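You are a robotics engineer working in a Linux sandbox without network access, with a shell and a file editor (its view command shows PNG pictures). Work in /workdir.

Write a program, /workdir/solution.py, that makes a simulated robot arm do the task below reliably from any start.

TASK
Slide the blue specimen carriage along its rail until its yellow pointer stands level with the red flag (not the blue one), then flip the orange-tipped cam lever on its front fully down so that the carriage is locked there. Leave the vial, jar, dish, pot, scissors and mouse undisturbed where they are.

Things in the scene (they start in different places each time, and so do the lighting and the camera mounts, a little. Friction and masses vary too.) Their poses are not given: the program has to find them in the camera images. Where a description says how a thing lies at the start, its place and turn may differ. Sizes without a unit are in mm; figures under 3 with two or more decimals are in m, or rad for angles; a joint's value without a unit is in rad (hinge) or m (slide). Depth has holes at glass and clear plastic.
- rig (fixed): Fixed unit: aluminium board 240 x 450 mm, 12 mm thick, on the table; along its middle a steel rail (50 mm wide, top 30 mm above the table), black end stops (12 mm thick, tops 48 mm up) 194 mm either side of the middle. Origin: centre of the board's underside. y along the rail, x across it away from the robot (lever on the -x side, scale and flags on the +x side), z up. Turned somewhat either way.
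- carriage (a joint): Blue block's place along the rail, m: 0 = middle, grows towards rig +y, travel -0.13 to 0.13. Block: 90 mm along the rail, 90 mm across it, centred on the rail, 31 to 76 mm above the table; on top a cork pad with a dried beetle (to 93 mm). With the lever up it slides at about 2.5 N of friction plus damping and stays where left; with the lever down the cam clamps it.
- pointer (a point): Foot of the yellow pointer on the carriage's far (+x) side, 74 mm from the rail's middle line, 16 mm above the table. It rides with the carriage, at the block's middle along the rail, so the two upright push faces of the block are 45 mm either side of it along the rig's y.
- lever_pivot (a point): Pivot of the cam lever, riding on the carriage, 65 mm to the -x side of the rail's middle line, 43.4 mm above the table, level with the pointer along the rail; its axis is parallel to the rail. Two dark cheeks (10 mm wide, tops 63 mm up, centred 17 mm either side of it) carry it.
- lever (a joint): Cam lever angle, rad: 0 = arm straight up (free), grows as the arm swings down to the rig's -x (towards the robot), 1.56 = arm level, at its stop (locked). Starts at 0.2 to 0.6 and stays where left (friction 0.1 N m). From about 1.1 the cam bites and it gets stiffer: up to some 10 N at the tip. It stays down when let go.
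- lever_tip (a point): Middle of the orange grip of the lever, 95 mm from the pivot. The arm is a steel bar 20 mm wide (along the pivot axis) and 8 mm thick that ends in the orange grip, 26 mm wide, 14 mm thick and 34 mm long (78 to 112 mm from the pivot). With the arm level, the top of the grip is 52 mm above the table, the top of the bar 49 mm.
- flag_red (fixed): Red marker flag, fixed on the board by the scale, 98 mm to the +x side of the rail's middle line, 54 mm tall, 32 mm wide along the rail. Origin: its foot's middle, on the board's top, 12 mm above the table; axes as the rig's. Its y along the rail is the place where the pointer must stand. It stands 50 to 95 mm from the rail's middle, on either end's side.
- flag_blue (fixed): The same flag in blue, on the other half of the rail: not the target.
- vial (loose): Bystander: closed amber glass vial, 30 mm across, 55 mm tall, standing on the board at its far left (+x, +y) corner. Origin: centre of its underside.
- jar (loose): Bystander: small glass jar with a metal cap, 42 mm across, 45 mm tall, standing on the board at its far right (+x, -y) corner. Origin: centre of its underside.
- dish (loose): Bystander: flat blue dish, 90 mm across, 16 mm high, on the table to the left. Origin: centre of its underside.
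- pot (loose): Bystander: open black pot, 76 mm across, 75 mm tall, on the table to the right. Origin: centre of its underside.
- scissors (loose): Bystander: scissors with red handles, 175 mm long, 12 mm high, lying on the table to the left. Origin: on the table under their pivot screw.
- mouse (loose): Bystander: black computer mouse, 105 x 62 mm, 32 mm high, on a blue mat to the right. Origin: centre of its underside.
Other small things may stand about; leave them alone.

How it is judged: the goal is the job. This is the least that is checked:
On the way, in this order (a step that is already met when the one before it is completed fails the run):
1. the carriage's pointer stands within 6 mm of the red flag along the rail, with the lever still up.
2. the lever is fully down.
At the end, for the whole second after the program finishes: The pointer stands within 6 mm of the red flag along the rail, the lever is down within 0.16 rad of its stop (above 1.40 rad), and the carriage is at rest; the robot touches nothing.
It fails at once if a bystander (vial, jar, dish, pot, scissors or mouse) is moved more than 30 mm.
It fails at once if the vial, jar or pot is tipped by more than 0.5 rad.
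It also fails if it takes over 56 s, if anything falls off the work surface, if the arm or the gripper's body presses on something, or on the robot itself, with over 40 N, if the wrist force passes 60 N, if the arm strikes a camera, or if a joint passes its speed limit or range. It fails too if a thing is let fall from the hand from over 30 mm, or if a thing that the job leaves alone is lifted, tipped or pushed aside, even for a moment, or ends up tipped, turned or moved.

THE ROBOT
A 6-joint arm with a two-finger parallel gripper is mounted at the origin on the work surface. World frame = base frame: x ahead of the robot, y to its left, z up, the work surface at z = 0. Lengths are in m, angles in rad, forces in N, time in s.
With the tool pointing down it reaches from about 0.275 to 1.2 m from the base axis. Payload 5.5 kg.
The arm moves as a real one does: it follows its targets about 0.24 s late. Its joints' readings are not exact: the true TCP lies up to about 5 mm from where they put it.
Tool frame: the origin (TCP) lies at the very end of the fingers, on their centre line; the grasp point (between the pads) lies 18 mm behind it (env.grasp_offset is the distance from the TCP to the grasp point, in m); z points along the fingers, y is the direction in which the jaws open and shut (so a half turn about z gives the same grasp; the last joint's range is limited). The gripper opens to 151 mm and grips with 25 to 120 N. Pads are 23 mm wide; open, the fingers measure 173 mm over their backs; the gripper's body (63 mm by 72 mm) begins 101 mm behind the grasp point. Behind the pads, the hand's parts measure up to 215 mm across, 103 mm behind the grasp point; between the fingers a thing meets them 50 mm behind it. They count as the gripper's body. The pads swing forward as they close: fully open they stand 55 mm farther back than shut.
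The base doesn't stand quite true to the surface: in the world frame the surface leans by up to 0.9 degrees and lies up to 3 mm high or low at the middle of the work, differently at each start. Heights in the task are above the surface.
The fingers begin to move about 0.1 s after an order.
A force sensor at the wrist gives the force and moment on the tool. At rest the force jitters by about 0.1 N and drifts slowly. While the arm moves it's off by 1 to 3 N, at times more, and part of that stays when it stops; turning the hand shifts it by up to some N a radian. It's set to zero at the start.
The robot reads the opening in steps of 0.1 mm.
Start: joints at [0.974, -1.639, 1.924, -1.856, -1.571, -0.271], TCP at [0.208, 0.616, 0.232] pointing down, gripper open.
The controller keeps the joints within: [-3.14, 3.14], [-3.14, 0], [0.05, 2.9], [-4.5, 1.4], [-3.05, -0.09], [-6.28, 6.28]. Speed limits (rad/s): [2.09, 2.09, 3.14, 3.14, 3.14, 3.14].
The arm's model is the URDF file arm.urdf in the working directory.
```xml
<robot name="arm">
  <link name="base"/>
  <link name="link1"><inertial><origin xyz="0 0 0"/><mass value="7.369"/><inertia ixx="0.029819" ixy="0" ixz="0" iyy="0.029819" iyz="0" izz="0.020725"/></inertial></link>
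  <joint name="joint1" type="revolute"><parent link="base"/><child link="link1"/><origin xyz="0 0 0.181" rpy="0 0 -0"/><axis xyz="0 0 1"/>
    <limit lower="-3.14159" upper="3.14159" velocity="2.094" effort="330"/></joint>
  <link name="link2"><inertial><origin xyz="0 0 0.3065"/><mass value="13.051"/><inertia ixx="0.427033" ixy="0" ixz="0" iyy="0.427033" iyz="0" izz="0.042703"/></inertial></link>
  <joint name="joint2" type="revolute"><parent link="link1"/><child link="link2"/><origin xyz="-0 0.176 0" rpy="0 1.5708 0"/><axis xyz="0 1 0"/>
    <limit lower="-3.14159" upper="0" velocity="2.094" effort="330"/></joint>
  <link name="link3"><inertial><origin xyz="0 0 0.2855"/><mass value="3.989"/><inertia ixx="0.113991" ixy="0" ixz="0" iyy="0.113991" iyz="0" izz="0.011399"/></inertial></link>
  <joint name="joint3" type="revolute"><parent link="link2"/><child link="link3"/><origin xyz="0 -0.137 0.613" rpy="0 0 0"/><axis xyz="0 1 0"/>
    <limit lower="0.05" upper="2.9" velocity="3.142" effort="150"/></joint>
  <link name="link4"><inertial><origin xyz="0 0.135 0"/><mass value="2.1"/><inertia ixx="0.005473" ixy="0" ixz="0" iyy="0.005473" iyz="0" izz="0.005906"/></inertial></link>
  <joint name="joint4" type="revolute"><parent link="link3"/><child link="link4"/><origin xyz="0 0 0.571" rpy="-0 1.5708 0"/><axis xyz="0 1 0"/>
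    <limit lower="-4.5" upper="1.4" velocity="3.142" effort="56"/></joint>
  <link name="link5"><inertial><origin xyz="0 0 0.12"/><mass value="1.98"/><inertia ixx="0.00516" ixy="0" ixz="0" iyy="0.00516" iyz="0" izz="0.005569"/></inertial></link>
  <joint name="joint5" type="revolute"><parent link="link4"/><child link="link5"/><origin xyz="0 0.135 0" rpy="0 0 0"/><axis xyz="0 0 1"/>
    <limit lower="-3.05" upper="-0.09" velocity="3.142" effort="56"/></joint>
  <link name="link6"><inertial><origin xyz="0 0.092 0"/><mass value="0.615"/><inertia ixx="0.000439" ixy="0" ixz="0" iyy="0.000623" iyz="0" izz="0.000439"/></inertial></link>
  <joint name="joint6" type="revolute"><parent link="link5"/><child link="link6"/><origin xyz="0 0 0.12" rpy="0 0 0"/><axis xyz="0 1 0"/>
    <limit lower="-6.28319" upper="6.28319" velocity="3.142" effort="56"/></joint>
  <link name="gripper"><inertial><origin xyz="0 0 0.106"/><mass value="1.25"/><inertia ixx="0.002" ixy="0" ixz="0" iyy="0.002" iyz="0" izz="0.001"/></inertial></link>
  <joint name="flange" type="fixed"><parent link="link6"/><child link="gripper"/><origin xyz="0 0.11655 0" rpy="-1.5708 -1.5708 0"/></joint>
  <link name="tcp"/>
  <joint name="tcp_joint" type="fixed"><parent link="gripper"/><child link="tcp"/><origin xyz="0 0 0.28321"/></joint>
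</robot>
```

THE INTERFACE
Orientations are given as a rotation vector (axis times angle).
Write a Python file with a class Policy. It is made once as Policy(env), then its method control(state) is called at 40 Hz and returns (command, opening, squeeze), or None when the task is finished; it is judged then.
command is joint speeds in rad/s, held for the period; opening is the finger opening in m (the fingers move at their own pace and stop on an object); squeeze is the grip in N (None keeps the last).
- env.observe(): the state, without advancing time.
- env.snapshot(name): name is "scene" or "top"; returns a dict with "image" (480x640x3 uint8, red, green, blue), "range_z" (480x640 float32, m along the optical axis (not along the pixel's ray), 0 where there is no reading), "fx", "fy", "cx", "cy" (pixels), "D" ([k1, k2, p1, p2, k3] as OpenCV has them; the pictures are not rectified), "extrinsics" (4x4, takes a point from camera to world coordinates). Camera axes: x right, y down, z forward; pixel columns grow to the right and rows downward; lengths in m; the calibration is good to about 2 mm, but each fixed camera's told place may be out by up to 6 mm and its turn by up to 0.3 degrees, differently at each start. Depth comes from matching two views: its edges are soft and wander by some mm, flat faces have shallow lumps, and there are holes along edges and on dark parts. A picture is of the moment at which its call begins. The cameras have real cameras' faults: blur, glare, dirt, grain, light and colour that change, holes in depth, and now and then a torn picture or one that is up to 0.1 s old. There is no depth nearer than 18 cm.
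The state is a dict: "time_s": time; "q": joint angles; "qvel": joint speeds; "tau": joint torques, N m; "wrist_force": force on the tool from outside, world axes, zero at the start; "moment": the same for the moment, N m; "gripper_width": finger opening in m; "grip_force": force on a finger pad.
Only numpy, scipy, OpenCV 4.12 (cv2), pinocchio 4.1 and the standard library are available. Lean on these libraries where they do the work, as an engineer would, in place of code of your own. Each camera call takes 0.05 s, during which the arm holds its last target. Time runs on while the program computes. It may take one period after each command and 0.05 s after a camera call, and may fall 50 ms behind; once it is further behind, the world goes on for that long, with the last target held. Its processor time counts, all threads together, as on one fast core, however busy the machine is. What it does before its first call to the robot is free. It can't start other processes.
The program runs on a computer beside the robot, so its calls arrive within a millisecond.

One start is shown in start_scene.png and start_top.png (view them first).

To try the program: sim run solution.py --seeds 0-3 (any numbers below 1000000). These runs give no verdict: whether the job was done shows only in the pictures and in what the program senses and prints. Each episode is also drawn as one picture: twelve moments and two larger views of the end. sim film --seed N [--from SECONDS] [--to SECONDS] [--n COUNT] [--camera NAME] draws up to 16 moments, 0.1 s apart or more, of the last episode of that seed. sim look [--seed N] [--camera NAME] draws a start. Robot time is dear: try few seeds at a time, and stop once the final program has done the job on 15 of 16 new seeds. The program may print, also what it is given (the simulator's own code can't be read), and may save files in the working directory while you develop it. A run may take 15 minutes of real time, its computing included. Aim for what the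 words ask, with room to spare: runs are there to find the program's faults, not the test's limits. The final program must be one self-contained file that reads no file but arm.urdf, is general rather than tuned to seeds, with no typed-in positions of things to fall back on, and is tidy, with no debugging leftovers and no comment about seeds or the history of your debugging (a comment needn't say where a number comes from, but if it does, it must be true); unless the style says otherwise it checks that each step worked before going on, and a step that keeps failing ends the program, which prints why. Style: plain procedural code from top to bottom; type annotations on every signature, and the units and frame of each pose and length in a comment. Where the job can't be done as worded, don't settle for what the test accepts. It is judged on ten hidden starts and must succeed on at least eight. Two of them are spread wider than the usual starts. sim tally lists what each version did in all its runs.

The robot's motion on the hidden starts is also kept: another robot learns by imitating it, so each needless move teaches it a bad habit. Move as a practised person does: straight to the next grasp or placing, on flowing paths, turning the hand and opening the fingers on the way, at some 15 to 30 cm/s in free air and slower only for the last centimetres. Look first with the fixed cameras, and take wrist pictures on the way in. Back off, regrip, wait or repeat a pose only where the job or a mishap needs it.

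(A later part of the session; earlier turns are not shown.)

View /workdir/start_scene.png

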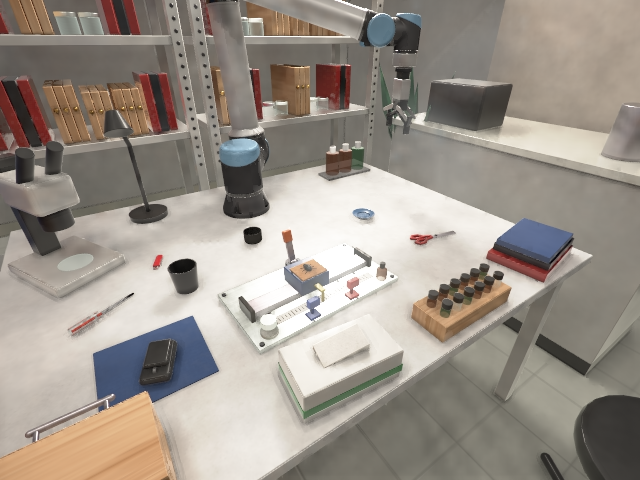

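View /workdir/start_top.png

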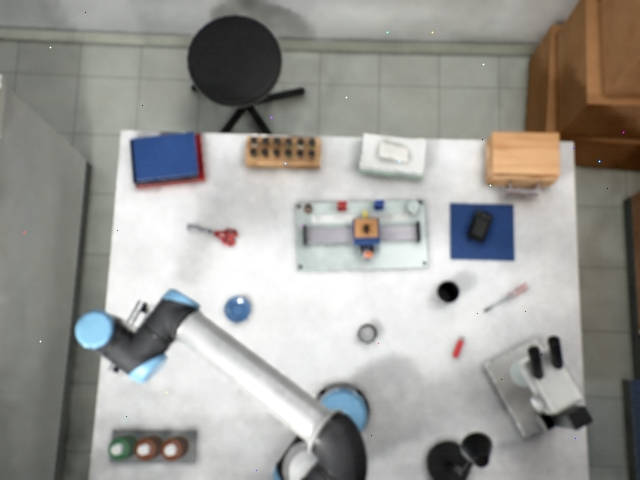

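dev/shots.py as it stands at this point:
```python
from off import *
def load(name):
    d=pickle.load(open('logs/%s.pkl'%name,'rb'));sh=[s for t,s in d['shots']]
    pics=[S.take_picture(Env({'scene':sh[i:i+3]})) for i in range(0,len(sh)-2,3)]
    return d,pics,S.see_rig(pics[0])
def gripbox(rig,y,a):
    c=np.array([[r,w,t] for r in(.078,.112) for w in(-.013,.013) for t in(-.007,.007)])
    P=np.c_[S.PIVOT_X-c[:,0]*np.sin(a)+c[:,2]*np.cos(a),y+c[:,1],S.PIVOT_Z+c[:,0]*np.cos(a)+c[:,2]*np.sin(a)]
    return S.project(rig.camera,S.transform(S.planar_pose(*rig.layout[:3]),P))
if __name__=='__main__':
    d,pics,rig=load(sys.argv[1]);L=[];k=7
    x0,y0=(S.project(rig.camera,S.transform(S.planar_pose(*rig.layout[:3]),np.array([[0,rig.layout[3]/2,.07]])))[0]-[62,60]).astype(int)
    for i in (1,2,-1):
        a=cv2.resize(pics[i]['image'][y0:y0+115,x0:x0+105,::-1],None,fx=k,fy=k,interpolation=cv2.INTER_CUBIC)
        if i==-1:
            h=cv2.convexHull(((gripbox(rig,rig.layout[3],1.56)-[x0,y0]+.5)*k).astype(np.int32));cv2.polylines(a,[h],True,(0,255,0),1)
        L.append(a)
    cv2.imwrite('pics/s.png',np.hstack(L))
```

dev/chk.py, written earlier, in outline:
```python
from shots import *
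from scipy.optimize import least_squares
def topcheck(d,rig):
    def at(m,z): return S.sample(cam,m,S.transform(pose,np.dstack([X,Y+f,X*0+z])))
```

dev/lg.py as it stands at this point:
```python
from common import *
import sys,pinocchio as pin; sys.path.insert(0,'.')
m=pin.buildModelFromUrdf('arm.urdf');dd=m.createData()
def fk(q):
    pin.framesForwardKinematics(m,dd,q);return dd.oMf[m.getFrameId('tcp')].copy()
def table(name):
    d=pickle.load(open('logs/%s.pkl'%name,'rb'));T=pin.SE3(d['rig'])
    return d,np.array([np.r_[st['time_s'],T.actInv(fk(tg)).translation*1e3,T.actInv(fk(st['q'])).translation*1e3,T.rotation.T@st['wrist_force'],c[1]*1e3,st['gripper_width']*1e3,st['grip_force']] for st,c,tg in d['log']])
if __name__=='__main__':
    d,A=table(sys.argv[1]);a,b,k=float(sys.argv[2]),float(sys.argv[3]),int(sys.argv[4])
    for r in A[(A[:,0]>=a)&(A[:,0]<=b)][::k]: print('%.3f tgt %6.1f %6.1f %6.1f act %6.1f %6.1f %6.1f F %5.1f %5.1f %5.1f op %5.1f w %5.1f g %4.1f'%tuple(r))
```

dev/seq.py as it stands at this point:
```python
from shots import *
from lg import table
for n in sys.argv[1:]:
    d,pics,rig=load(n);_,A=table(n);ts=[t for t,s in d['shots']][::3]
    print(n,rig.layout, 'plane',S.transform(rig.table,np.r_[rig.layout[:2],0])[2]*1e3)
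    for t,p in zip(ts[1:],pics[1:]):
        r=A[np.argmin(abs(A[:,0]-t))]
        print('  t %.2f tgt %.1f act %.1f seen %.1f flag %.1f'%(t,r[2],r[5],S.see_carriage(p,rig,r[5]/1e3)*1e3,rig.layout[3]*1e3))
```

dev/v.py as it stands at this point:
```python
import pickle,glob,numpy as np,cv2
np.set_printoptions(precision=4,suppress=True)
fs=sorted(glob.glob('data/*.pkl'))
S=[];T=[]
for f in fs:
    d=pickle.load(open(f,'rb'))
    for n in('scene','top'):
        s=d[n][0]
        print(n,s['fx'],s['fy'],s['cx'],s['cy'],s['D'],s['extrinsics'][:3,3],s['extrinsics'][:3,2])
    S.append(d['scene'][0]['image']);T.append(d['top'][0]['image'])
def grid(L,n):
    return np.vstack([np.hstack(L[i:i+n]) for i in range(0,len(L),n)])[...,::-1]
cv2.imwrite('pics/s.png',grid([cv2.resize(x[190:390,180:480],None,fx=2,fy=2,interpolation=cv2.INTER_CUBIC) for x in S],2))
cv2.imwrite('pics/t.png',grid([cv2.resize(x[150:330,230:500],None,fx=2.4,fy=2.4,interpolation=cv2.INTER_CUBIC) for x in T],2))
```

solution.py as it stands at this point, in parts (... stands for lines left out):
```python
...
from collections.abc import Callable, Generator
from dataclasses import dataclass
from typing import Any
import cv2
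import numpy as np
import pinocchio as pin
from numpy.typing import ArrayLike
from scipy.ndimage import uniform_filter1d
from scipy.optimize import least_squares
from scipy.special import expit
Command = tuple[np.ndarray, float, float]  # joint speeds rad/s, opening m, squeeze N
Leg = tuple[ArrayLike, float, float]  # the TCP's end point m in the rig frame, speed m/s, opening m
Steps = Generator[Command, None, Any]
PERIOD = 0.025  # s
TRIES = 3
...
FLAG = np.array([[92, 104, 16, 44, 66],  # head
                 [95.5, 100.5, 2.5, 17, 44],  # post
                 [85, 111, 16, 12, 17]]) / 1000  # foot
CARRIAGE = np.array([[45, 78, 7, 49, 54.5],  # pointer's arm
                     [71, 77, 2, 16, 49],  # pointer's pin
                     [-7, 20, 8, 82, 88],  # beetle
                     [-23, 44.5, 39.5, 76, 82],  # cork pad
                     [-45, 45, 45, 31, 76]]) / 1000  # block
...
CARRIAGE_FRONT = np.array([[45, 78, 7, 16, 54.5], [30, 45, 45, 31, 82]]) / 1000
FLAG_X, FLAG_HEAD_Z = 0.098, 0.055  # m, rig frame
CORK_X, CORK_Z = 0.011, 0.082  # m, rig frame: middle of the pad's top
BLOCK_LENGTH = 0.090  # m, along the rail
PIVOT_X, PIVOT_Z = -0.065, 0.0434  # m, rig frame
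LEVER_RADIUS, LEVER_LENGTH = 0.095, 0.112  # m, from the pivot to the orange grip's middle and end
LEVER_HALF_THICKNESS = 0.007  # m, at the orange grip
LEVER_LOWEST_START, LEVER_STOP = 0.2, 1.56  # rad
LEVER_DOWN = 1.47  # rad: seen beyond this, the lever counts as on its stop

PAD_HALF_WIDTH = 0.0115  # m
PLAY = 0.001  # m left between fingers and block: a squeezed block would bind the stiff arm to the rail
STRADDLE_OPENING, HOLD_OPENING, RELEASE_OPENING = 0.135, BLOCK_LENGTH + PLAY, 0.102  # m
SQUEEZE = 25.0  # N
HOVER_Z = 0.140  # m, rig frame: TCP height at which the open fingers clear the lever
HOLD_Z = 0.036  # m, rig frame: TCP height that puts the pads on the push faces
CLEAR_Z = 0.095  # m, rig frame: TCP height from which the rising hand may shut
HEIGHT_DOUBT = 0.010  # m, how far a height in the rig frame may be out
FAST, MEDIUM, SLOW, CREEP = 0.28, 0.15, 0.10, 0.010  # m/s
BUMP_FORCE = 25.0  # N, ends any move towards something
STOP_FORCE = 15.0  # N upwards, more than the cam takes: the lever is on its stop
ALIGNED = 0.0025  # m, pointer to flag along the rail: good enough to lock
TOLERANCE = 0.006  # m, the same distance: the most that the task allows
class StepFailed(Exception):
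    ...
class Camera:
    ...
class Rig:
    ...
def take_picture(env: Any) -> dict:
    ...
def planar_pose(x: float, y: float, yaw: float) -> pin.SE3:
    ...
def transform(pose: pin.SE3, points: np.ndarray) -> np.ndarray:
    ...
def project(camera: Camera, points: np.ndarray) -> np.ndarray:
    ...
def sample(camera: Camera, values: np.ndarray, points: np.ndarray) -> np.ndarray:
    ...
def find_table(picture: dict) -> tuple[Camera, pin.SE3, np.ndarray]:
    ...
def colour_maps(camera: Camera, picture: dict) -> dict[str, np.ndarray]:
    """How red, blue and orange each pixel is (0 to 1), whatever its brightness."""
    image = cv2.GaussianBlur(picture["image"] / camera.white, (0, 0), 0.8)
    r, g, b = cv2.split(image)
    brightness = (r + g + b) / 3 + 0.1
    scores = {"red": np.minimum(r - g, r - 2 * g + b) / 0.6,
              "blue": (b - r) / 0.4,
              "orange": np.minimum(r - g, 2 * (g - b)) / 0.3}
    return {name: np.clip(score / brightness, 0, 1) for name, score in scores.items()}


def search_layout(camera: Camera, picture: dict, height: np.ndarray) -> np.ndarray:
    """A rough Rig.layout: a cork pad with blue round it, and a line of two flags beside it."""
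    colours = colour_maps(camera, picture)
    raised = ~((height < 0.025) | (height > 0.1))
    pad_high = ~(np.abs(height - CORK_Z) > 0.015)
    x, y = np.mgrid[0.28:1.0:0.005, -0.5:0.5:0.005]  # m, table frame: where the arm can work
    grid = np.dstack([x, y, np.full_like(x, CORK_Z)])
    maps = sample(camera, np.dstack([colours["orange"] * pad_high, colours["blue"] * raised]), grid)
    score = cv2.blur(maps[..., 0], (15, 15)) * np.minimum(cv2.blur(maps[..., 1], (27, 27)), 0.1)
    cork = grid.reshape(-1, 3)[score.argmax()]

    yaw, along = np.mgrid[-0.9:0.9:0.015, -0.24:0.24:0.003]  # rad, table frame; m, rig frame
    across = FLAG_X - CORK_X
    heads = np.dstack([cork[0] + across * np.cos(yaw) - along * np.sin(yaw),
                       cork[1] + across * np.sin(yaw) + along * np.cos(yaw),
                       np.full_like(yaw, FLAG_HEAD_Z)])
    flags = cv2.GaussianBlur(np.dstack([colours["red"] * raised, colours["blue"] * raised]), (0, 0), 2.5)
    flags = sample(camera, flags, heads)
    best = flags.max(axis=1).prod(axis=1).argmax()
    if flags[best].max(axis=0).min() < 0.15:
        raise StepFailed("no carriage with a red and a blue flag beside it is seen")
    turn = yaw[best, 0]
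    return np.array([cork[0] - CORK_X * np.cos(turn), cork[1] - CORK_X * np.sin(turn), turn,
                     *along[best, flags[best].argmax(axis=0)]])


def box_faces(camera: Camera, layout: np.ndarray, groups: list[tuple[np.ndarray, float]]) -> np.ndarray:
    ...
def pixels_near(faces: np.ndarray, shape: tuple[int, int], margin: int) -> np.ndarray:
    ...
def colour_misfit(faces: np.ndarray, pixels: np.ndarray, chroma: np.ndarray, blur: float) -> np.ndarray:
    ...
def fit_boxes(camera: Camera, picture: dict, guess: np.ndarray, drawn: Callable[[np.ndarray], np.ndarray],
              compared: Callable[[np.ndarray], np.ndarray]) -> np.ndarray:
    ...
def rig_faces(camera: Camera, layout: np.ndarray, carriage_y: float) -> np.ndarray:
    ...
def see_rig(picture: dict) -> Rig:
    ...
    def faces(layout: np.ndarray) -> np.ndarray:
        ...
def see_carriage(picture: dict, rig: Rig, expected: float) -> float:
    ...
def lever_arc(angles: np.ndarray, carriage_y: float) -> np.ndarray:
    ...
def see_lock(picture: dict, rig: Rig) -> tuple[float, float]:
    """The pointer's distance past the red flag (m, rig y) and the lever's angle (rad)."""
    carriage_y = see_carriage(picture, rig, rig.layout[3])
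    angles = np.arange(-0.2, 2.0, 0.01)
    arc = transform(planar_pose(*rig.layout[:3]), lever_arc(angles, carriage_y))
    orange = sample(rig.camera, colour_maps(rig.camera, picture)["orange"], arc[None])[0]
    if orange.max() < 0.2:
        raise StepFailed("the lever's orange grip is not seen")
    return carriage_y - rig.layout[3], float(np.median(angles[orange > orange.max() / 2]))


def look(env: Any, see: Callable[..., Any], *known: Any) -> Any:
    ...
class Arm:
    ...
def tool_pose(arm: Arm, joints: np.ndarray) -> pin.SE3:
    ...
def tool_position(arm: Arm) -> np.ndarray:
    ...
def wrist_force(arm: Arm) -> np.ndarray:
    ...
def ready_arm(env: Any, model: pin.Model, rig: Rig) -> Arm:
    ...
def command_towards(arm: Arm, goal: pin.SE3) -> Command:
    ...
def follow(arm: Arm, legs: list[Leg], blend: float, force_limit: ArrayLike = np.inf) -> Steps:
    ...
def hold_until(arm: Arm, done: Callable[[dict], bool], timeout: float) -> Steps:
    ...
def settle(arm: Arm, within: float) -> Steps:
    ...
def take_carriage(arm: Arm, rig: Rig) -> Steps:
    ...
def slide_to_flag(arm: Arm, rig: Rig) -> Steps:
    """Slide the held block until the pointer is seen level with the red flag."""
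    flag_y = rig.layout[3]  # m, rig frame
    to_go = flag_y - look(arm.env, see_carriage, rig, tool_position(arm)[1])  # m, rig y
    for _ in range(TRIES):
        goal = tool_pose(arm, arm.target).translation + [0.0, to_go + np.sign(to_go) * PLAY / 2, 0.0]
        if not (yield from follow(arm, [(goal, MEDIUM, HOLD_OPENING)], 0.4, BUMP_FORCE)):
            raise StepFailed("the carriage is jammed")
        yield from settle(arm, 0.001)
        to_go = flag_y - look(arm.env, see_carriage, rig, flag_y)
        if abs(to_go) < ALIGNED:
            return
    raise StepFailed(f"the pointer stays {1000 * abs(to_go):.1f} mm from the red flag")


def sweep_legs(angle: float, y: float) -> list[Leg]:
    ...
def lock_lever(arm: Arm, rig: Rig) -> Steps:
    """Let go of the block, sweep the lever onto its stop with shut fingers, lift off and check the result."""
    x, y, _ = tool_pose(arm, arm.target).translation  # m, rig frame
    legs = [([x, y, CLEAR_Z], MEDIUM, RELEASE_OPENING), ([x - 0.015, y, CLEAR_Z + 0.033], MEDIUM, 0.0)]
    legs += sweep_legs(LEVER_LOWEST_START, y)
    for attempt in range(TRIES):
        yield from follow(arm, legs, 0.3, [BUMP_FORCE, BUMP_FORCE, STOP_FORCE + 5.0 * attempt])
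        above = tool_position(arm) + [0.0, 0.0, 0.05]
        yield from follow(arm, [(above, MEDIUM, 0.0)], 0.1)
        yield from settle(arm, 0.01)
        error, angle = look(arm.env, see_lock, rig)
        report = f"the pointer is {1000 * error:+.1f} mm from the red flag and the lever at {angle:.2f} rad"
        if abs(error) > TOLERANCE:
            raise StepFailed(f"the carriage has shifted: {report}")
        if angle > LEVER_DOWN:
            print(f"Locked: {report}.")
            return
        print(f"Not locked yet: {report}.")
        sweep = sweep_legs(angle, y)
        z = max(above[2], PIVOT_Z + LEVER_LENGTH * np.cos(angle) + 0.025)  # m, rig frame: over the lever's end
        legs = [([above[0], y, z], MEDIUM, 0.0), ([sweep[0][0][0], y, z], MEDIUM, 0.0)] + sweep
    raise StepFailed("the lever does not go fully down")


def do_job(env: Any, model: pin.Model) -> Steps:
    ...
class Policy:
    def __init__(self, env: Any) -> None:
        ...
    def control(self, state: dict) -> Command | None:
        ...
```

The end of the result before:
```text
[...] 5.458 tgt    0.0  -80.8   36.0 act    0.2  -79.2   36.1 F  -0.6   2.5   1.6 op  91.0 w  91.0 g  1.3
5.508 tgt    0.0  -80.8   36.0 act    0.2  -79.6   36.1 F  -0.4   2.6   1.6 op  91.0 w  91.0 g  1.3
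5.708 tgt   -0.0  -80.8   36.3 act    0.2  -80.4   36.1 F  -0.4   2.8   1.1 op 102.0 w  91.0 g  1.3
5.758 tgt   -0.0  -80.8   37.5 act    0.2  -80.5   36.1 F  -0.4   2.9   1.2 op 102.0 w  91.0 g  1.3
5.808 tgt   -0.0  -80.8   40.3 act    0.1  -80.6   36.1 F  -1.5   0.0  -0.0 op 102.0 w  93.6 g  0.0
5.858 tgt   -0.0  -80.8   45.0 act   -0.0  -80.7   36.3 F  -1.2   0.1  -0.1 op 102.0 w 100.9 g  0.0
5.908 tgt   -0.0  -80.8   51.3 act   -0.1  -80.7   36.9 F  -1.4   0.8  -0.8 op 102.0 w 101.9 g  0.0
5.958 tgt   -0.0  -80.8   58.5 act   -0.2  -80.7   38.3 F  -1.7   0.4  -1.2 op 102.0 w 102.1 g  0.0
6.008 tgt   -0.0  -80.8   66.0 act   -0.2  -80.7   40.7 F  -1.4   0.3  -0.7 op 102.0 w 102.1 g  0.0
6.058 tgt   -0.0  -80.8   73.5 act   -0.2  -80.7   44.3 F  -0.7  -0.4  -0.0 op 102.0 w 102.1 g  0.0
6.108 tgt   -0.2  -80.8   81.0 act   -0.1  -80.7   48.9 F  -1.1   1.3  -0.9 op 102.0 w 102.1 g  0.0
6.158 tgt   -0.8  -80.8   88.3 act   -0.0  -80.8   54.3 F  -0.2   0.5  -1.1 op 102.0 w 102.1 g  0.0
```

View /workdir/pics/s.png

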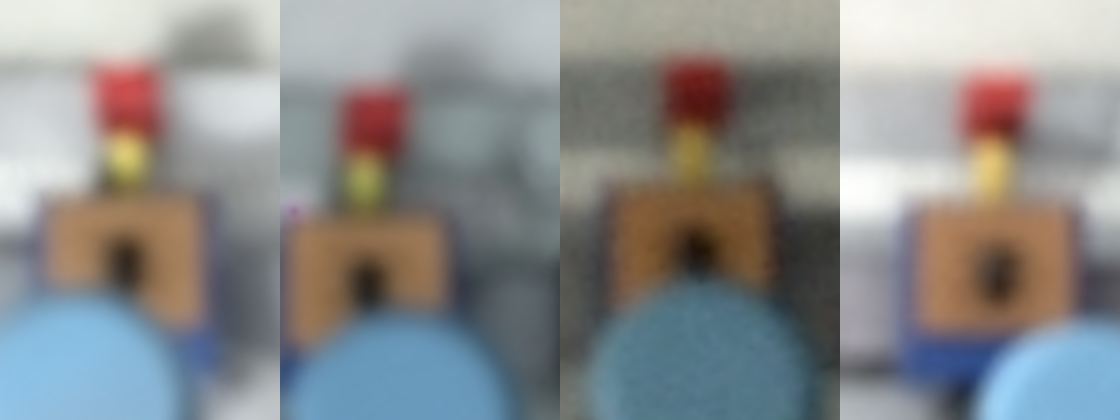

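```bash
cd /workdir; cat > dev/marg.py <<'E'
from shots import *
from scipy.ndimage import maximum_filter
def maps(camera,picture,off):
    image = cv2.GaussianBlur(picture["image"] / camera.white, (0, 0), 0.8)
    r, g, b = cv2.split(image);br=((r+g+b)/3+off)/(0.5+off)
    return {k:np.clip(v/br,0,c) for k,v,c in (("red",np.minimum(r-g,r-2*g+b),1),("blue",b-r,1),("orange",np.minimum(r-g,2*(g-b)),1))}
P=[]
for f in sorted(glob.glob('data/*.pkl')):
    p=S.take_picture(Env(pickle.load(open(f,'rb'))));P.append((p,S.find_table(p),S.see_rig(p)))
for off in (.1,.5,100):
  R=[]
  for p,(cam,tab,h),rig in P:
    c=maps(cam,p,off);raised=~((h<.025)|(h>.1));ph=~(abs(h-.082)>.015)
    x,y=np.mgrid[0.28:1.0:0.005,-0.5:0.5:0.005];m=S.sample(cam,np.dstack([c['orange']*ph,c['blue']*raised]),np.dstack([x,y,x*0+.082]))
    sc=cv2.blur(m[...,0],(15,15))*np.minimum(cv2.blur(m[...,1],(27,27)),.04)
    far=np.hypot(x-rig.layout[0],y-rig.layout[1])>.1
    X,Y=np.mgrid[.06:.14:.003,-.24:.24:.003];fl=S.sample(cam,cv2.GaussianBlur(np.dstack([c['red']*raised,c['blue']*raised]),(0,0),2.5),S.transform(S.planar_pose(*rig.layout[:3]),np.dstack([X,Y,X*0+.055])))
    o=[sc[far].max()/sc[~far].max(),cv2.blur(m[...,1],(27,27)).flat[sc.argmax()]]
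    for k in(0,1):
        n=abs(Y-rig.layout[3+k])<.045;o+=[fl[...,k][n].max(),fl[...,k][~n&(X>.085)].max()/fl[...,k][n].max()]
    R.append(o)
  print(off,'[block rival, blue, red peak, red rival, blue peak, blue rival]\n min',np.min(R,0),'\n max',np.max(R,0))
  for n in sorted(glob.glob('logs/*')):
    d,pics,rig=load(n[5:-4])
    if len(pics)<4: continue
    a=np.arange(-.2,2,.01);arc=S.transform(S.planar_pose(*rig.layout[:3]),S.lever_arc(a,rig.layout[3]))
    o=S.sample(rig.camera,maps(rig.camera,pics[-1],off)['orange'],arc[None])[0]
    print('  lever',o.max().round(2),'rival',(o[a<1.25].max()/o.max()).round(2),np.median(a[o>o.max()*.5]).round(2))
E
python3 dev/marg.py; sim film --seed 1 --from 11.2 --n 1 --camera top
```

```text
0.1 [block rival, blue, red peak, red rival, blue peak, blue rival]
 min [0.011  0.0272 0.1762 0.0322 0.1591 0.0217] 
 max [0.2859 0.1013 0.4749 0.4513 0.4796 0.3986]
  lever 0.21 rival 0.0 1.55
  lever 0.2 rival 0.0 1.59
  lever 0.33 rival 0.03 1.54
  lever 0.32 rival 0.52 1.51
0.5 [block rival, blue, red peak, red rival, blue peak, blue rival]
 min [0.0101 0.0258 0.1907 0.033  0.1871 0.0211] 
 max [0.2356 0.1031 0.4829 0.3796 0.5145 0.4283]
  lever 0.26 rival 0.0 1.55
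  lever 0.23 rival 0.0 1.58
  lever 0.36 rival 0.02 1.54
  lever 0.36 rival 0.36 1.56
100 [block rival, blue, red peak, red rival, blue peak, blue rival]
 min [0.0073 0.0236 0.2162 0.0341 0.2208 0.0202] 
 max [0.1649 0.1065 0.4965 0.2949 0.5807 0.5895]
  lever 0.37 rival 0.0 1.55
  lever 0.3 rival 0.0 1.57
  lever 0.43 rival 0.02 1.53
  lever 0.44 rival 0.22 1.55
picture: /workdir/pics/part_0_1.png
```

```bash
cd /workdir; python3 -c "
import cv2
a=cv2.imread('pics/part_0_1.png');print(a.shape);h,w=a.shape[:2];k=w/640
cv2.imwrite('pics/t.png',cv2.resize(a[int(170*k):int(300*k),int(220*k):int(380*k)],None,fx=7/k,fy=7/k,interpolation=cv2.INTER_CUBIC))"
```

View /workdir/pics/t.png

```text
(450, 1200, 3)
```

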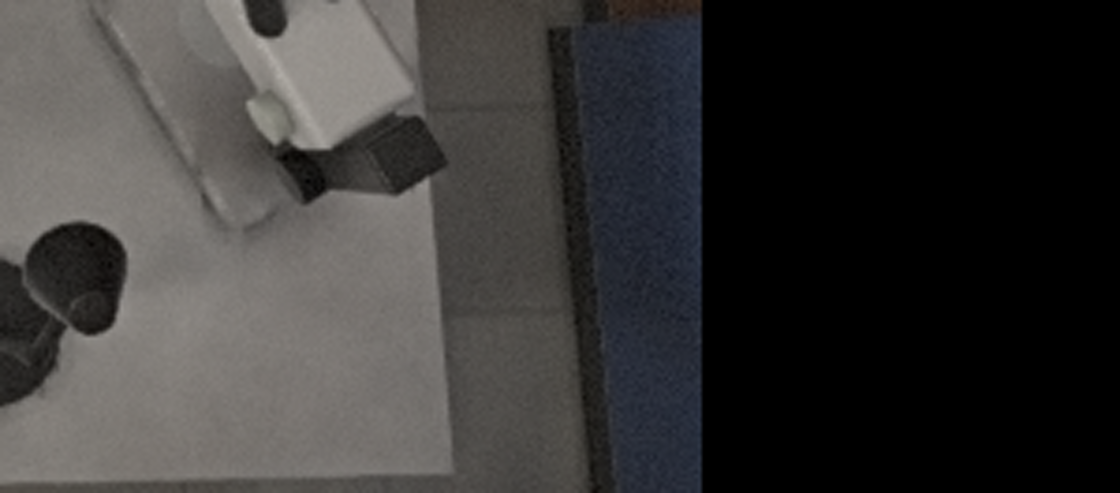

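```bash
cd /workdir; python3 -c "
import cv2
a=cv2.imread('pics/part_0_1.png')
cv2.imwrite('pics/t.png',cv2.resize(a[175:275,205:345],None,fx=10,fy=10,interpolation=cv2.INTER_CUBIC))"
```

View /workdir/pics/t.png

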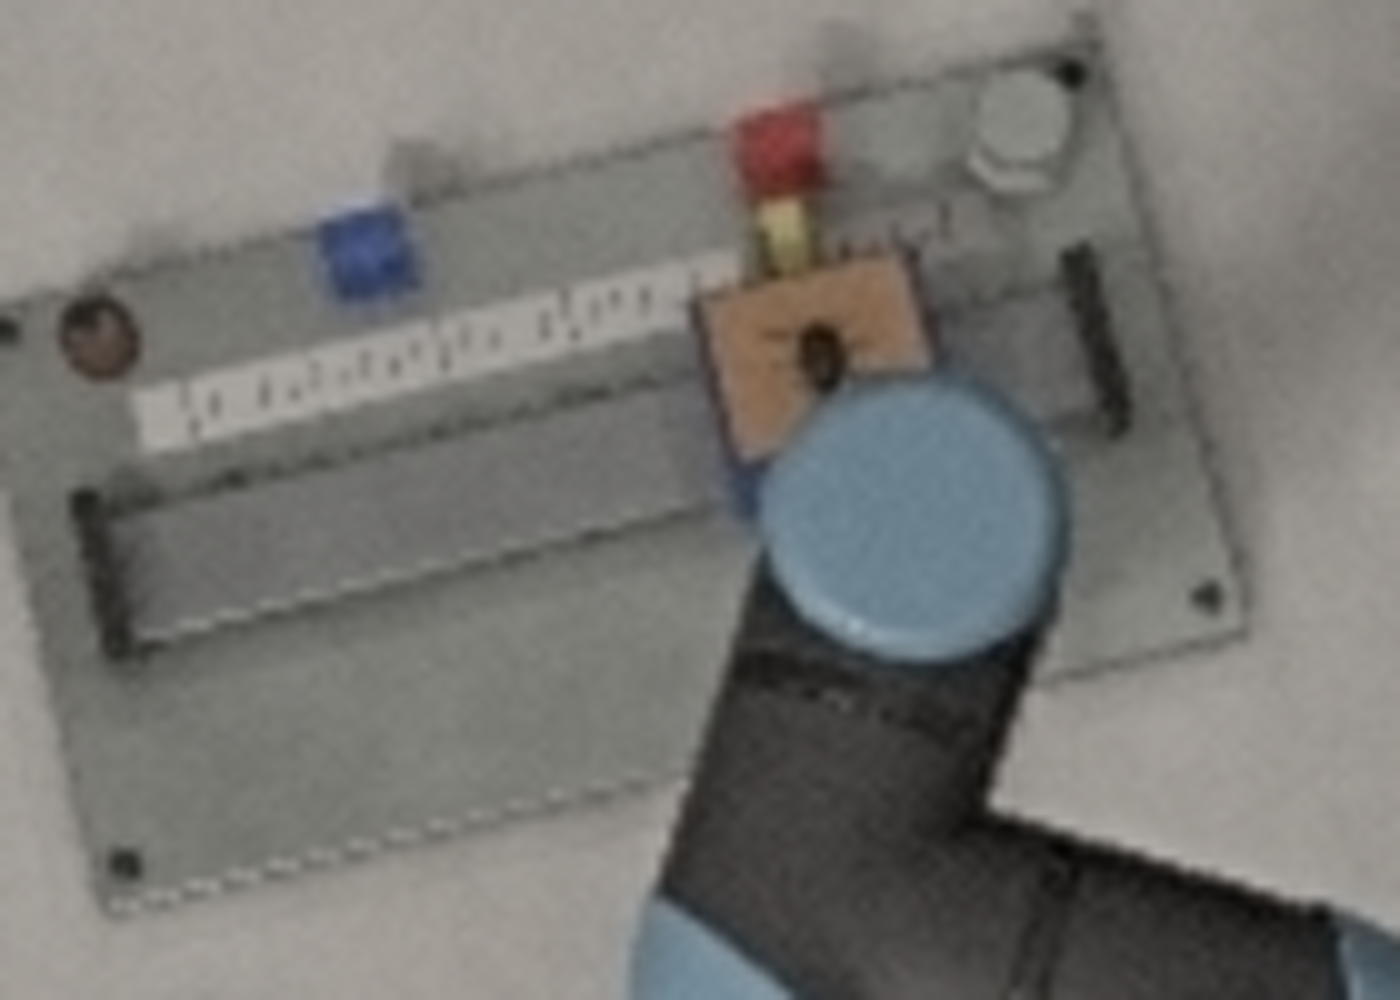

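```bash
cd /workdir; python3 - <<'E'
s=open('solution.py').read()
def rep(a,b):
    global s
    assert s.count(a)==1,a
    s=s.replace(a,b)
a=s.index('    """How red, blue');b=s.index('def search_layout')
s=s[:a]+'''    """How red, blue and orange each pixel is, as a share of the table's brightness."""
    r, g, b = cv2.split(cv2.GaussianBlur(picture["image"] / camera.white, (0, 0), 0.8))
    return {"red": np.minimum(r - g, r - 2 * g + b).clip(0),
            "blue": (b - r).clip(0),
            "orange": np.minimum(r - g, 2 * (g - b)).clip(0)}


'''+s[b:]
rep("(27, 27)), 0.1)","(27, 27)), 0.03)")
rep(".min() < 0.15",".min() < 0.07")
rep("orange.max() < 0.2","orange.max() < 0.1")
rep("orange > orange.max() / 2","orange > 0.6 * orange.max()")
rep("np.sign(to_go) * PLAY / 2","np.sign(to_go) * SLACK")
rep("STRADDLE_OPENING, HOLD_OPENING, RELEASE_OPENING =","SLACK = 0.0015  # m that the hand moves before the block follows: the play and the fingers' give\nSTRADDLE_OPENING, HOLD_OPENING, RELEASE_OPENING =")
rep("5.0 * attempt","2.5 * attempt")
open('solution.py','w').write(s)
E
cat solution.py dev/tail.py > dev/logged.py; sim run dev/logged.py --seeds 4-9 | tee dev/last.txt | grep -v drawn
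cat > dev/sum.py <<'E'
from chk import *
from lg import table
import re
txt=open(sys.argv[1]).read();L=[]
for seed,n in re.findall(r'seed (\d+): ran.*?log (\d+)',txt,re.S):
    d,pics,rig=load(n);_,A=table(n);ts=[t for t,s in d['shots']][::3]
    at=lambda t:A[np.argmin(abs(A[:,0]-t))]
    y=[S.see_carriage(p,rig,at(t)[5]/1e3)*1e3 for t,p in zip(ts[1:],pics[1:])];f=rig.layout[3]*1e3
    t,im=topcheck(d,rig);L.append(im)
    lev=A[(A[:,0]>ts[-2])&(A[:,11]<5)];k=np.argmax(lev[:,9]>11)
    pre=A[A[:,0]<ts[1]+.01];sl=A[(A[:,0]>ts[1])&(A[:,0]<ts[-2])]
    print('%s looks %d yaw %5.2f flag %6.1f shove %5.1f short %4.1f end %4.1f top %4.1f | stopz %.1f plane %5.1f leanY %4.1f camF %.1f | Fclose %.0f Fslide %.0f Fpeak %.0f'%(seed,len(pics),rig.layout[2],f,y[0],np.sign(f)*(at(ts[2])[2]-(y[-1]-y[0])),y[-1]-f,t,lev[k,6],S.transform(rig.table,np.r_[rig.layout[:2],0])[2]*1e3,-rig.table.rotation[1,2]*rig.layout[1]*1e3,lev[:k-6,9].max(),np.linalg.norm(pre[:,7:10],axis=1).max(),np.linalg.norm(sl[:,7:10],axis=1).max(),np.linalg.norm(A[:,7:10],axis=1).max()))
cv2.imwrite('pics/s.png',cv2.resize(grid(L,min(8,len(L))),None,fx=1.5,fy=1.5))
E
python3 dev/sum.py dev/last.txt
```

```text
seed 4: ran (12.02 s, 0.27 s of it while the program computed)
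  peaks (forces smoothed over 0.04 s; joint_speed as a share of its limit): {'wrist_N': 30.51, 'joint_speed': 0.27}
  printed:
    Locked: the pointer is -0.7 mm from the red flag and the lever at 1.54 rad.
    log 639598290409 t=10.62 [ 0.619  -0.028  -0.2087 -0.075   0.0618]
seed 5: ran (11.58 s, 0.31 s of it while the program computed)
  peaks (forces smoothed over 0.04 s; joint_speed as a share of its limit): {'wrist_N': 28.78, 'joint_speed': 0.26}
  printed:
    Locked: the pointer is -1.4 mm from the red flag and the lever at 1.55 rad.
    log 635148099739 t=10.18 [ 0.5766  0.1193 -0.1142  0.0737 -0.0428]
seed 6: ran (11.64 s, 0.27 s of it while the program computed)
  peaks (forces smoothed over 0.04 s; joint_speed as a share of its limit): {'wrist_N': 28.58, 'joint_speed': 0.27}
  printed:
    Locked: the pointer is -1.3 mm from the red flag and the lever at 1.55 rad.
    log 638609755646 t=10.24 [ 0.5507  0.0438 -0.0626  0.0864 -0.0808]
seed 7: ran (11.42 s, 0.38 s of it while the program computed)
  peaks (forces smoothed over 0.04 s; joint_speed as a share of its limit): {'wrist_N': 29.23, 'joint_speed': 0.26}
  printed:
    Locked: the pointer is +0.3 mm from the red flag and the lever at 1.53 rad.
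    log 636659170153 t=10.03 [ 0.5726  0.0838 -0.1403 -0.0576  0.1064]
seed 8: ran (11.17 s, 0.09 s of it while the program computed)
  peaks (forces smoothed over 0.04 s; joint_speed as a share of its limit): {'wrist_N': 29.23, 'joint_speed': 0.27}
  printed:
    Locked: the pointer is -0.3 mm from the red flag and the lever at 1.57 rad.
    log 674423785560 t=9.77 [ 0.5457  0.0823  0.1366  0.0626 -0.0788]
seed 9: ran (12.2 s, 0.2 s of it while the program computed)
  peaks (forces smoothed over 0.04 s; joint_speed as a share of its limit): {'wrist_N': 28.51, 'joint_speed': 0.28}
  printed:
    Locked: the pointer is +0.1 mm from the red flag and the lever at 1.58 rad.
    log 679871759878 t=10.80 [ 0.5175  0.0826  0.1337  0.0764 -0.0882]
6 run
4 looks 4 yaw -0.21 flag  -75.0 shove  -2.4 short  0.8 end -0.7 top  0.1 | stopz 56.0 plane   7.4 leanY  0.1 camF 6.1 | Fclose 7 Fslide 8 Fpeak 34
5 looks 4 yaw -0.11 flag   73.7 shove  -2.6 short  2.5 end -1.0 top  0.0 | stopz 56.0 plane  -0.8 leanY  1.3 camF 6.2 | Fclose 19 Fslide 6 Fpeak 31
6 looks 4 yaw -0.06 flag   86.4 shove  -3.3 short  2.8 end -1.3 top  3.8 | stopz 57.3 plane   4.6 leanY  0.1 camF 6.1 | Fclose 6 Fslide 7 Fpeak 31
7 looks 4 yaw -0.14 flag  -57.6 shove   0.8 short  1.8 end  0.3 top  1.1 | stopz 57.7 plane   1.1 leanY  1.1 camF 4.7 | Fclose 18 Fslide 4 Fpeak 32
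8 looks 4 yaw  0.14 flag   62.6 shove  -0.8 short  1.8 end -0.3 top  1.7 | stopz 57.5 plane  -7.4 leanY -0.4 camF 6.7 | Fclose 5 Fslide 6 Fpeak 33
9 looks 5 yaw  0.13 flag   76.4 shove   2.4 short  1.4 end  0.1 top -2.5 | stopz 55.3 plane  -1.7 leanY -0.1 camF 5.1 | Fclose 9 Fslide 7 Fpeak 31
```

View /workdir/pics/s.png

```bash
cd /workdir; python3 dev/seq.py 679871759878 638609755646 635148099739; python3 dev/lg.py 635148099739 3.6 4.9 1;  python3 dev/lg.py 636659170153 3.6 4.7 1
```

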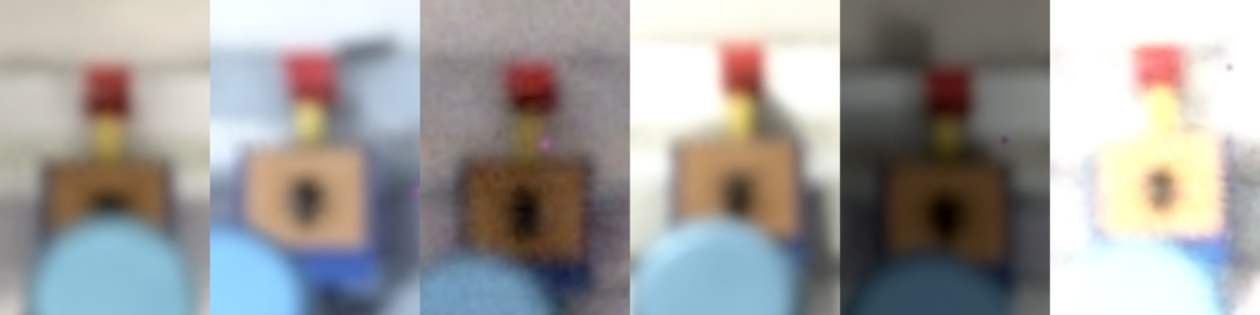

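```text
679871759878 [ 0.5175  0.0826  0.1337  0.0764 -0.0882] plane -1.683668142696962
  t 4.28 tgt 0.0 act -0.2 seen 2.4 flag 76.4
  t 5.70 tgt 75.4 act 74.6 seen 79.1 flag 76.4
  t 6.45 tgt 71.2 act 72.1 seen 77.1 flag 76.4
  t 10.65 tgt 70.9 act 70.8 seen 76.5 flag 76.4
638609755646 [ 0.5507  0.0438 -0.0626  0.0864 -0.0808] plane 4.6101525935200796
  t 4.52 tgt 0.0 act 0.2 seen -3.3 flag 86.4
  t 6.04 tgt 91.2 act 90.3 seen 84.6 flag 86.4
  t 10.09 tgt 91.2 act 91.2 seen 85.1 flag 86.4
635148099739 [ 0.5766  0.1193 -0.1142  0.0737 -0.0428] plane -0.7602299548584018
  t 4.41 tgt 0.0 act 0.2 seen -2.6 flag 73.7
  t 5.86 tgt 77.8 act 76.9 seen 72.2 flag 73.7
  t 10.03 tgt 78.0 act 78.1 seen 72.7 flag 73.7
3.608 tgt   -0.0   -0.0   49.0 act   -0.4    1.0   82.6 F   0.3   0.2   0.2 op 135.0 w 135.1 g  0.0
3.633 tgt   -0.0   -0.0   46.7 act   -0.3    0.8   79.1 F   0.2  -0.2  -0.9 op 135.0 w 135.1 g  0.0
3.658 tgt   -0.0   -0.0   44.6 act   -0.1    0.6   75.7 F   0.8   0.2  -1.2 op 135.0 w 135.1 g  0.0
3.683 tgt   -0.0   -0.0   42.8 act   -0.1    0.5   72.3 F   1.5   0.6  -0.4 op 135.0 w 135.1 g  0.0
3.708 tgt   -0.0   -0.0   41.3 act   -0.0    0.4   69.0 F   2.0   0.3  -0.7 op 135.0 w 135.1 g  0.0
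3.733 tgt   -0.0   -0.0   40.0 act    0.0    0.4   65.8 F   2.0   0.3  -1.3 op 135.0 w 135.1 g  0.0
3.758 tgt   -0.0   -0.0   38.9 act    0.1    0.3   62.8 F   1.3  -1.0  -0.6 op 135.0 w 135.1 g  0.0
3.783 tgt   -0.0   -0.0   38.1 act    0.1    0.2   59.9 F   1.7  -0.7  -0.7 op 135.0 w 135.1 g  0.0
3.808 tgt   -0.0   -0.0   37.4 act    0.1    0.2   57.2 F   1.2  -0.2  -1.2 op 135.0 w 135.1 g  0.0
3.833 tgt   -0.0   -0.0   36.9 act    0.1    0.1   54.6 F   1.6  -1.2  -1.7 op 135.0 w 135.1 g  0.0
3.858 tgt   -0.0   -0.0   36.5 act    0.0    0.1   52.2 F   1.9  -0.5  -1.0 op 135.0 w 135.1 g  0.0
3.883 tgt   -0.0   -0.0   36.3 act    0.0    0.1   50.2 F   1.6  -0.3  -1.0 op 135.0 w 135.1 g  0.0
3.908 tgt   -0.0   -0.0   36.1 act    0.0    0.1   48.2 F   1.2  -0.2  -1.4 op 135.0 w 135.1 g  0.0
3.933 tgt    0.0   -0.0   36.0 act   -0.0    0.1   46.4 F   0.6  -1.4  -0.2 op 135.0 w 135.1 g  0.0
3.958 tgt    0.0   -0.0   36.0 act   -0.0    0.0   44.8 F   1.1  -0.4  -0.3 op 135.0 w 135.1 g  0.0
3.983 tgt    0.0   -0.0   36.0 act   -0.1    0.0   43.5 F   1.8  -0.1  -0.0 op 135.0 w 135.1 g  0.0
4.008 tgt    0.0   -0.0   36.0 act   -0.1    0.0   42.3 F   1.9  -0.3  -0.6 op  91.0 w 135.1 g  0.0
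4.033 tgt    0.0   -0.0   36.0 act   -0.1    0.0   41.2 F   1.9  -0.7   0.1 op  91.0 w 135.1 g  0.0
4.058 tgt    0.0   -0.0   36.0 act   -0.1    0.0   40.3 F   1.3  -0.3   0.4 op  91.0 w 135.1 g  0.0
4.083 tgt    0.0   -0.0   36.0 act   -0.1    0.0   39.6 F   1.6  -0.3  -0.2 op  91.0 w 135.1 g  0.0
4.108 tgt    0.0   -0.0   36.0 act   -0.1    0.0   39.0 F   0.7  -0.2  -0.0 op  91.0 w 135.1 g  0.0
4.133 tgt    0.0   -0.0   36.0 act   -0.1    0.0   38.5 F   0.8  -0.0  -1.0 op  91.0 w 132.4 g  0.0
4.158 tgt    0.0   -0.0   36.0 act   -0.1    0.0   38.0 F   1.0  -0.5  -0.9 op  91.0 w 128.9 g  0.0
4.183 tgt    0.0   -0.0   36.0 act   -0.1    0.0   37.7 F   1.3  -0.4  -0.3 op  91.0 w 125.0 g  0.0
4.208 tgt    0.0   -0.0   36.0 act   -0.1    0.0   37.4 F   1.4  -0.5  -0.3 op  91.0 w 121.0 g  0.0
4.233 tgt    0.0   -0.0   36.0 act   -0.1    0.0   37.1 F   1.1  -0.5  -0.4 op  91.0 w 116.9 g  0.0
4.258 tgt    0.0   -0.0   36.0 act   -0.0    0.0   36.9 F   1.3   0.1  -0.4 op  91.0 w 112.9 g  0.0
4.283 tgt    0.0   -0.0   36.0 act   -0.0    0.0   36.7 F   1.2  -0.3  -0.3 op  91.0 w 108.8 g  0.0
4.308 tgt    0.0   -0.0   36.0 act   -0.0    0.0   36.6 F   0.8  -0.6  -0.2 op  91.0 w 104.7 g  0.0
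4.333 tgt    0.0   -0.0   36.0 act   -0.0    0.0   36.5 F   1.0  -0.3  -0.2 op  91.0 w 100.7 g  0.0
4.358 tgt    0.0   -0.0   36.0 act   -0.0    0.1   36.4 F   0.4  17.4   7.5 op  91.0 w  96.8 g  4.1
4.383 tgt    0.0   -0.0   36.0 act    0.1    0.3   36.5 F   1.2   4.6   3.7 op  91.0 w  92.7 g  1.8
4.408 tgt    0.0    0.0   36.0 act    0.2    0.2   36.4 F   1.2  -0.4   1.3 op  91.0 w  91.2 g  0.6
4.583 tgt    0.0    0.2   36.0 act    0.2    0.2   36.2 F   1.0   1.8   2.4 op  91.0 w  91.0 g  1.1
4.608 tgt   -0.0    0.5   36.0 act    0.2    0.2   36.2 F   0.9   1.8   2.4 op  91.0 w  91.0 g  1.1
4.633 tgt   -0.0    0.9   36.0 act    0.2    0.2   36.2 F   1.1   1.8   2.4 op  91.0 w  91.0 g  1.1
4.658 tgt   -0.0    1.6   36.0 act    0.2    0.2   36.2 F   1.1   1.7   2.6 op  91.0 w  91.0 g  1.1
4.683 tgt   -0.0    2.6   36.0 act    0.2    0.3   36.2 F   0.9   1.6   2.2 op  91.0 w  91.0 g  1.0
4.708 tgt   -0.0    3.9   36.0 act    0.2    0.3   36.2 F   1.1   1.0   2.0 op  91.0 w  91.0 g  0.8
4.733 tgt   -0.0    5.6   36.0 act    0.1    0.4   36.2 F   1.3   0.6   1.1 op  91.0 w  91.0 g  0.4
4.758 tgt   -0.0    7.6   36.0 act    0.1    0.4   36.1 F   1.2  -0.5   0.3 op  91.0 w  91.0 g  0.0
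4.783 tgt   -0.0   10.1   36.0 act    0.1    0.6   36.1 F   0.8  -1.1   0.2 op  91.0 w  91.0 g  0.0
4.808 tgt   -0.0   12.9   36.0 act    0.0    1.0   36.0 F   0.9  -3.1   0.3 op  91.0 w  91.0 g  1.6
4.833 tgt   -0.0   15.9   36.0 act    0.0    1.4   36.0 F   0.8  -3.7   0.3 op  91.0 w  91.0 g  1.5
4.858 tgt   -0.0   19.2   36.0 act    0.0    2.0   36.0 F   0.3  -3.6   1.0 op  91.0 w  91.0 g  1.6
4.883 tgt   -0.0   22.7   36.0 act    0.0    2.9   36.0 F  -0.4  -3.6   0.4 op  91.0 w  91.0 g  1.6
3.600 tgt   -0.0   -0.0   69.8 act   -2.6    3.6  106.3 F  -0.3   0.1  -0.3 op 135.0 w 135.1 g  0.0
3.625 tgt   -0.0   -0.0   66.3 act   -2.1    3.0  102.8 F  -0.7  -0.3  -0.8 op 135.0 w 135.1 g  0.0
3.650 tgt   -0.0   -0.0   62.9 act   -1.7    2.5   99.3 F   0.1  -0.7  -0.4 op 135.0 w 135.1 g  0.0
3.675 tgt   -0.0   -0.0   59.6 act   -1.3    2.0   95.8 F   0.3  -0.9  -0.5 op 135.0 w 135.1 g  0.0
3.700 tgt   -0.0   -0.0   56.5 act   -1.0    1.7   92.2 F   0.9  -1.3  -0.5 op 135.0 w 135.1 g  0.0
3.725 tgt   -0.0   -0.0   53.6 act   -0.7    1.4   88.7 F  -0.5  -0.8   0.4 op 135.0 w 135.1 g  0.0
3.750 tgt   -0.0   -0.0   50.8 act   -0.5    1.1   85.1 F  -0.4  -1.0   0.9 op 135.0 w 135.1 g  0.0
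3.775 tgt   -0.0   -0.0   48.3 act   -0.3    0.9   81.6 F  -0.1  -0.7  -0.4 op 135.0 w 135.1 g  0.0
3.800 tgt   -0.0   -0.0   46.0 act   -0.2    0.7   78.1 F  -0.1  -0.5  -0.3 op 135.0 w 135.1 g  0.0
3.825 tgt   -0.0   -0.0   44.0 act   -0.1    0.6   74.7 F  -0.2  -0.5  -0.0 op 135.0 w 135.1 g  0.0
3.850 tgt   -0.0   -0.0   42.3 act   -0.0    0.5   71.3 F  -0.4  -1.4   0.8 op 135.0 w 135.1 g  0.0
3.875 tgt   -0.0   -0.0   40.8 act    0.0    0.4   68.0 F  -0.3  -0.9   0.2 op 135.0 w 135.1 g  0.0
3.900 tgt   -0.0   -0.0   39.6 act    0.0    0.3   64.9 F  -1.2  -1.7   0.8 op 135.0 w 135.1 g  0.0
3.925 tgt   -0.0   -0.0   38.6 act    0.1    0.3   61.9 F  -1.0  -2.7   0.1 op 135.0 w 135.1 g  0.0
3.950 tgt   -0.0   -0.0   37.8 act    0.2    0.2   59.1 F   0.1  -2.0   0.1 op 135.0 w 135.1 g  0.0
3.975 tgt   -0.0   -0.0   37.2 act    0.1    0.2   56.4 F   0.6  -1.4  -0.6 op 135.0 w 135.1 g  0.0
4.000 tgt   -0.0   -0.0   36.8 act    0.1    0.1   53.9 F   0.6  -0.9  -0.5 op 135.0 w 135.1 g  0.0
4.025 tgt   -0.0   -0.0   36.4 act    0.0    0.1   51.6 F   0.3  -0.5  -1.3 op 135.0 w 135.1 g  0.0
4.050 tgt   -0.0   -0.0   36.2 act    0.0    0.1   49.5 F   0.4   0.0  -1.1 op 135.0 w 135.1 g  0.0
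4.075 tgt   -0.0   -0.0   36.1 act    0.0    0.1   47.6 F  -0.1  -0.5  -1.1 op 135.0 w 135.1 g  0.0
4.100 tgt   -0.0   -0.0   36.0 act   -0.0    0.1   45.9 F  -0.4  -1.2  -0.7 op 135.0 w 135.1 g  0.0
4.125 tgt   -0.0   -0.0   36.0 act   -0.0    0.1   44.4 F  -0.6  -2.5  -0.7 op 135.0 w 135.1 g  0.0
4.150 tgt   -0.0   -0.0   36.0 act   -0.1    0.1   43.1 F  -0.9  -1.8  -0.3 op  91.0 w 135.1 g  0.0
4.175 tgt   -0.0   -0.0   36.0 act   -0.1    0.0   41.9 F  -0.3  -1.6  -0.0 op  91.0 w 135.1 g  0.0
4.200 tgt   -0.0   -0.0   36.0 act   -0.1    0.0   40.9 F  -0.1  -1.7  -0.2 op  91.0 w 135.1 g  0.0
4.225 tgt   -0.0   -0.0   36.0 act   -0.1    0.0   40.1 F  -0.1  -1.3  -0.4 op  91.0 w 135.1 g  0.0
4.250 tgt   -0.0   -0.0   36.0 act   -0.1    0.0   39.4 F  -0.1  -1.2  -0.7 op  91.0 w 135.1 g  0.0
4.275 tgt   -0.0   -0.0   36.0 act   -0.1    0.0   38.8 F   0.5  -1.1  -0.9 op  91.0 w 132.4 g  0.0
4.300 tgt   -0.0   -0.0   36.0 act   -0.1    0.0   38.3 F  -0.3  -0.9  -0.2 op  91.0 w 128.9 g  0.0
4.325 tgt   -0.0   -0.0   36.0 act   -0.1    0.0   37.9 F  -0.3  -0.8  -0.1 op  91.0 w 125.0 g  0.0
4.350 tgt   -0.0   -0.0   36.0 act   -0.1    0.0   37.6 F  -0.1  -0.8  -0.3 op  91.0 w 121.0 g  0.0
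4.375 tgt   -0.0   -0.0   36.0 act   -0.1    0.0   37.3 F   0.3  -0.8  -0.3 op  91.0 w 116.9 g  0.0
4.400 tgt   -0.0   -0.0   36.0 act   -0.1    0.0   37.1 F   0.3  -1.0  -0.6 op  91.0 w 112.9 g  0.0
4.425 tgt   -0.0   -0.0   36.0 act   -0.0    0.0   36.9 F   0.3  -1.0  -0.3 op  91.0 w 108.8 g  0.0
4.450 tgt   -0.0   -0.0   36.0 act   -0.0    0.0   36.7 F   0.3  -0.4  -0.7 op  91.0 w 104.7 g  0.0
4.475 tgt   -0.0   -0.0   36.0 act   -0.0    0.0   36.6 F   0.4  -0.6  -0.5 op  91.0 w 100.7 g  0.0
4.500 tgt   -0.0   -0.0   36.0 act   -0.0    0.0   36.5 F   0.0  -0.6  -0.5 op  91.0 w  96.7 g  0.0
4.525 tgt   -0.0   -0.0   36.0 act   -0.0   -0.0   36.4 F  -1.0 -17.0   4.1 op  91.0 w  92.7 g  2.8
4.550 tgt   -0.0   -0.0   36.0 act    0.1   -0.1   36.4 F  -0.2  -1.0   1.6 op  91.0 w  91.2 g  1.0
```

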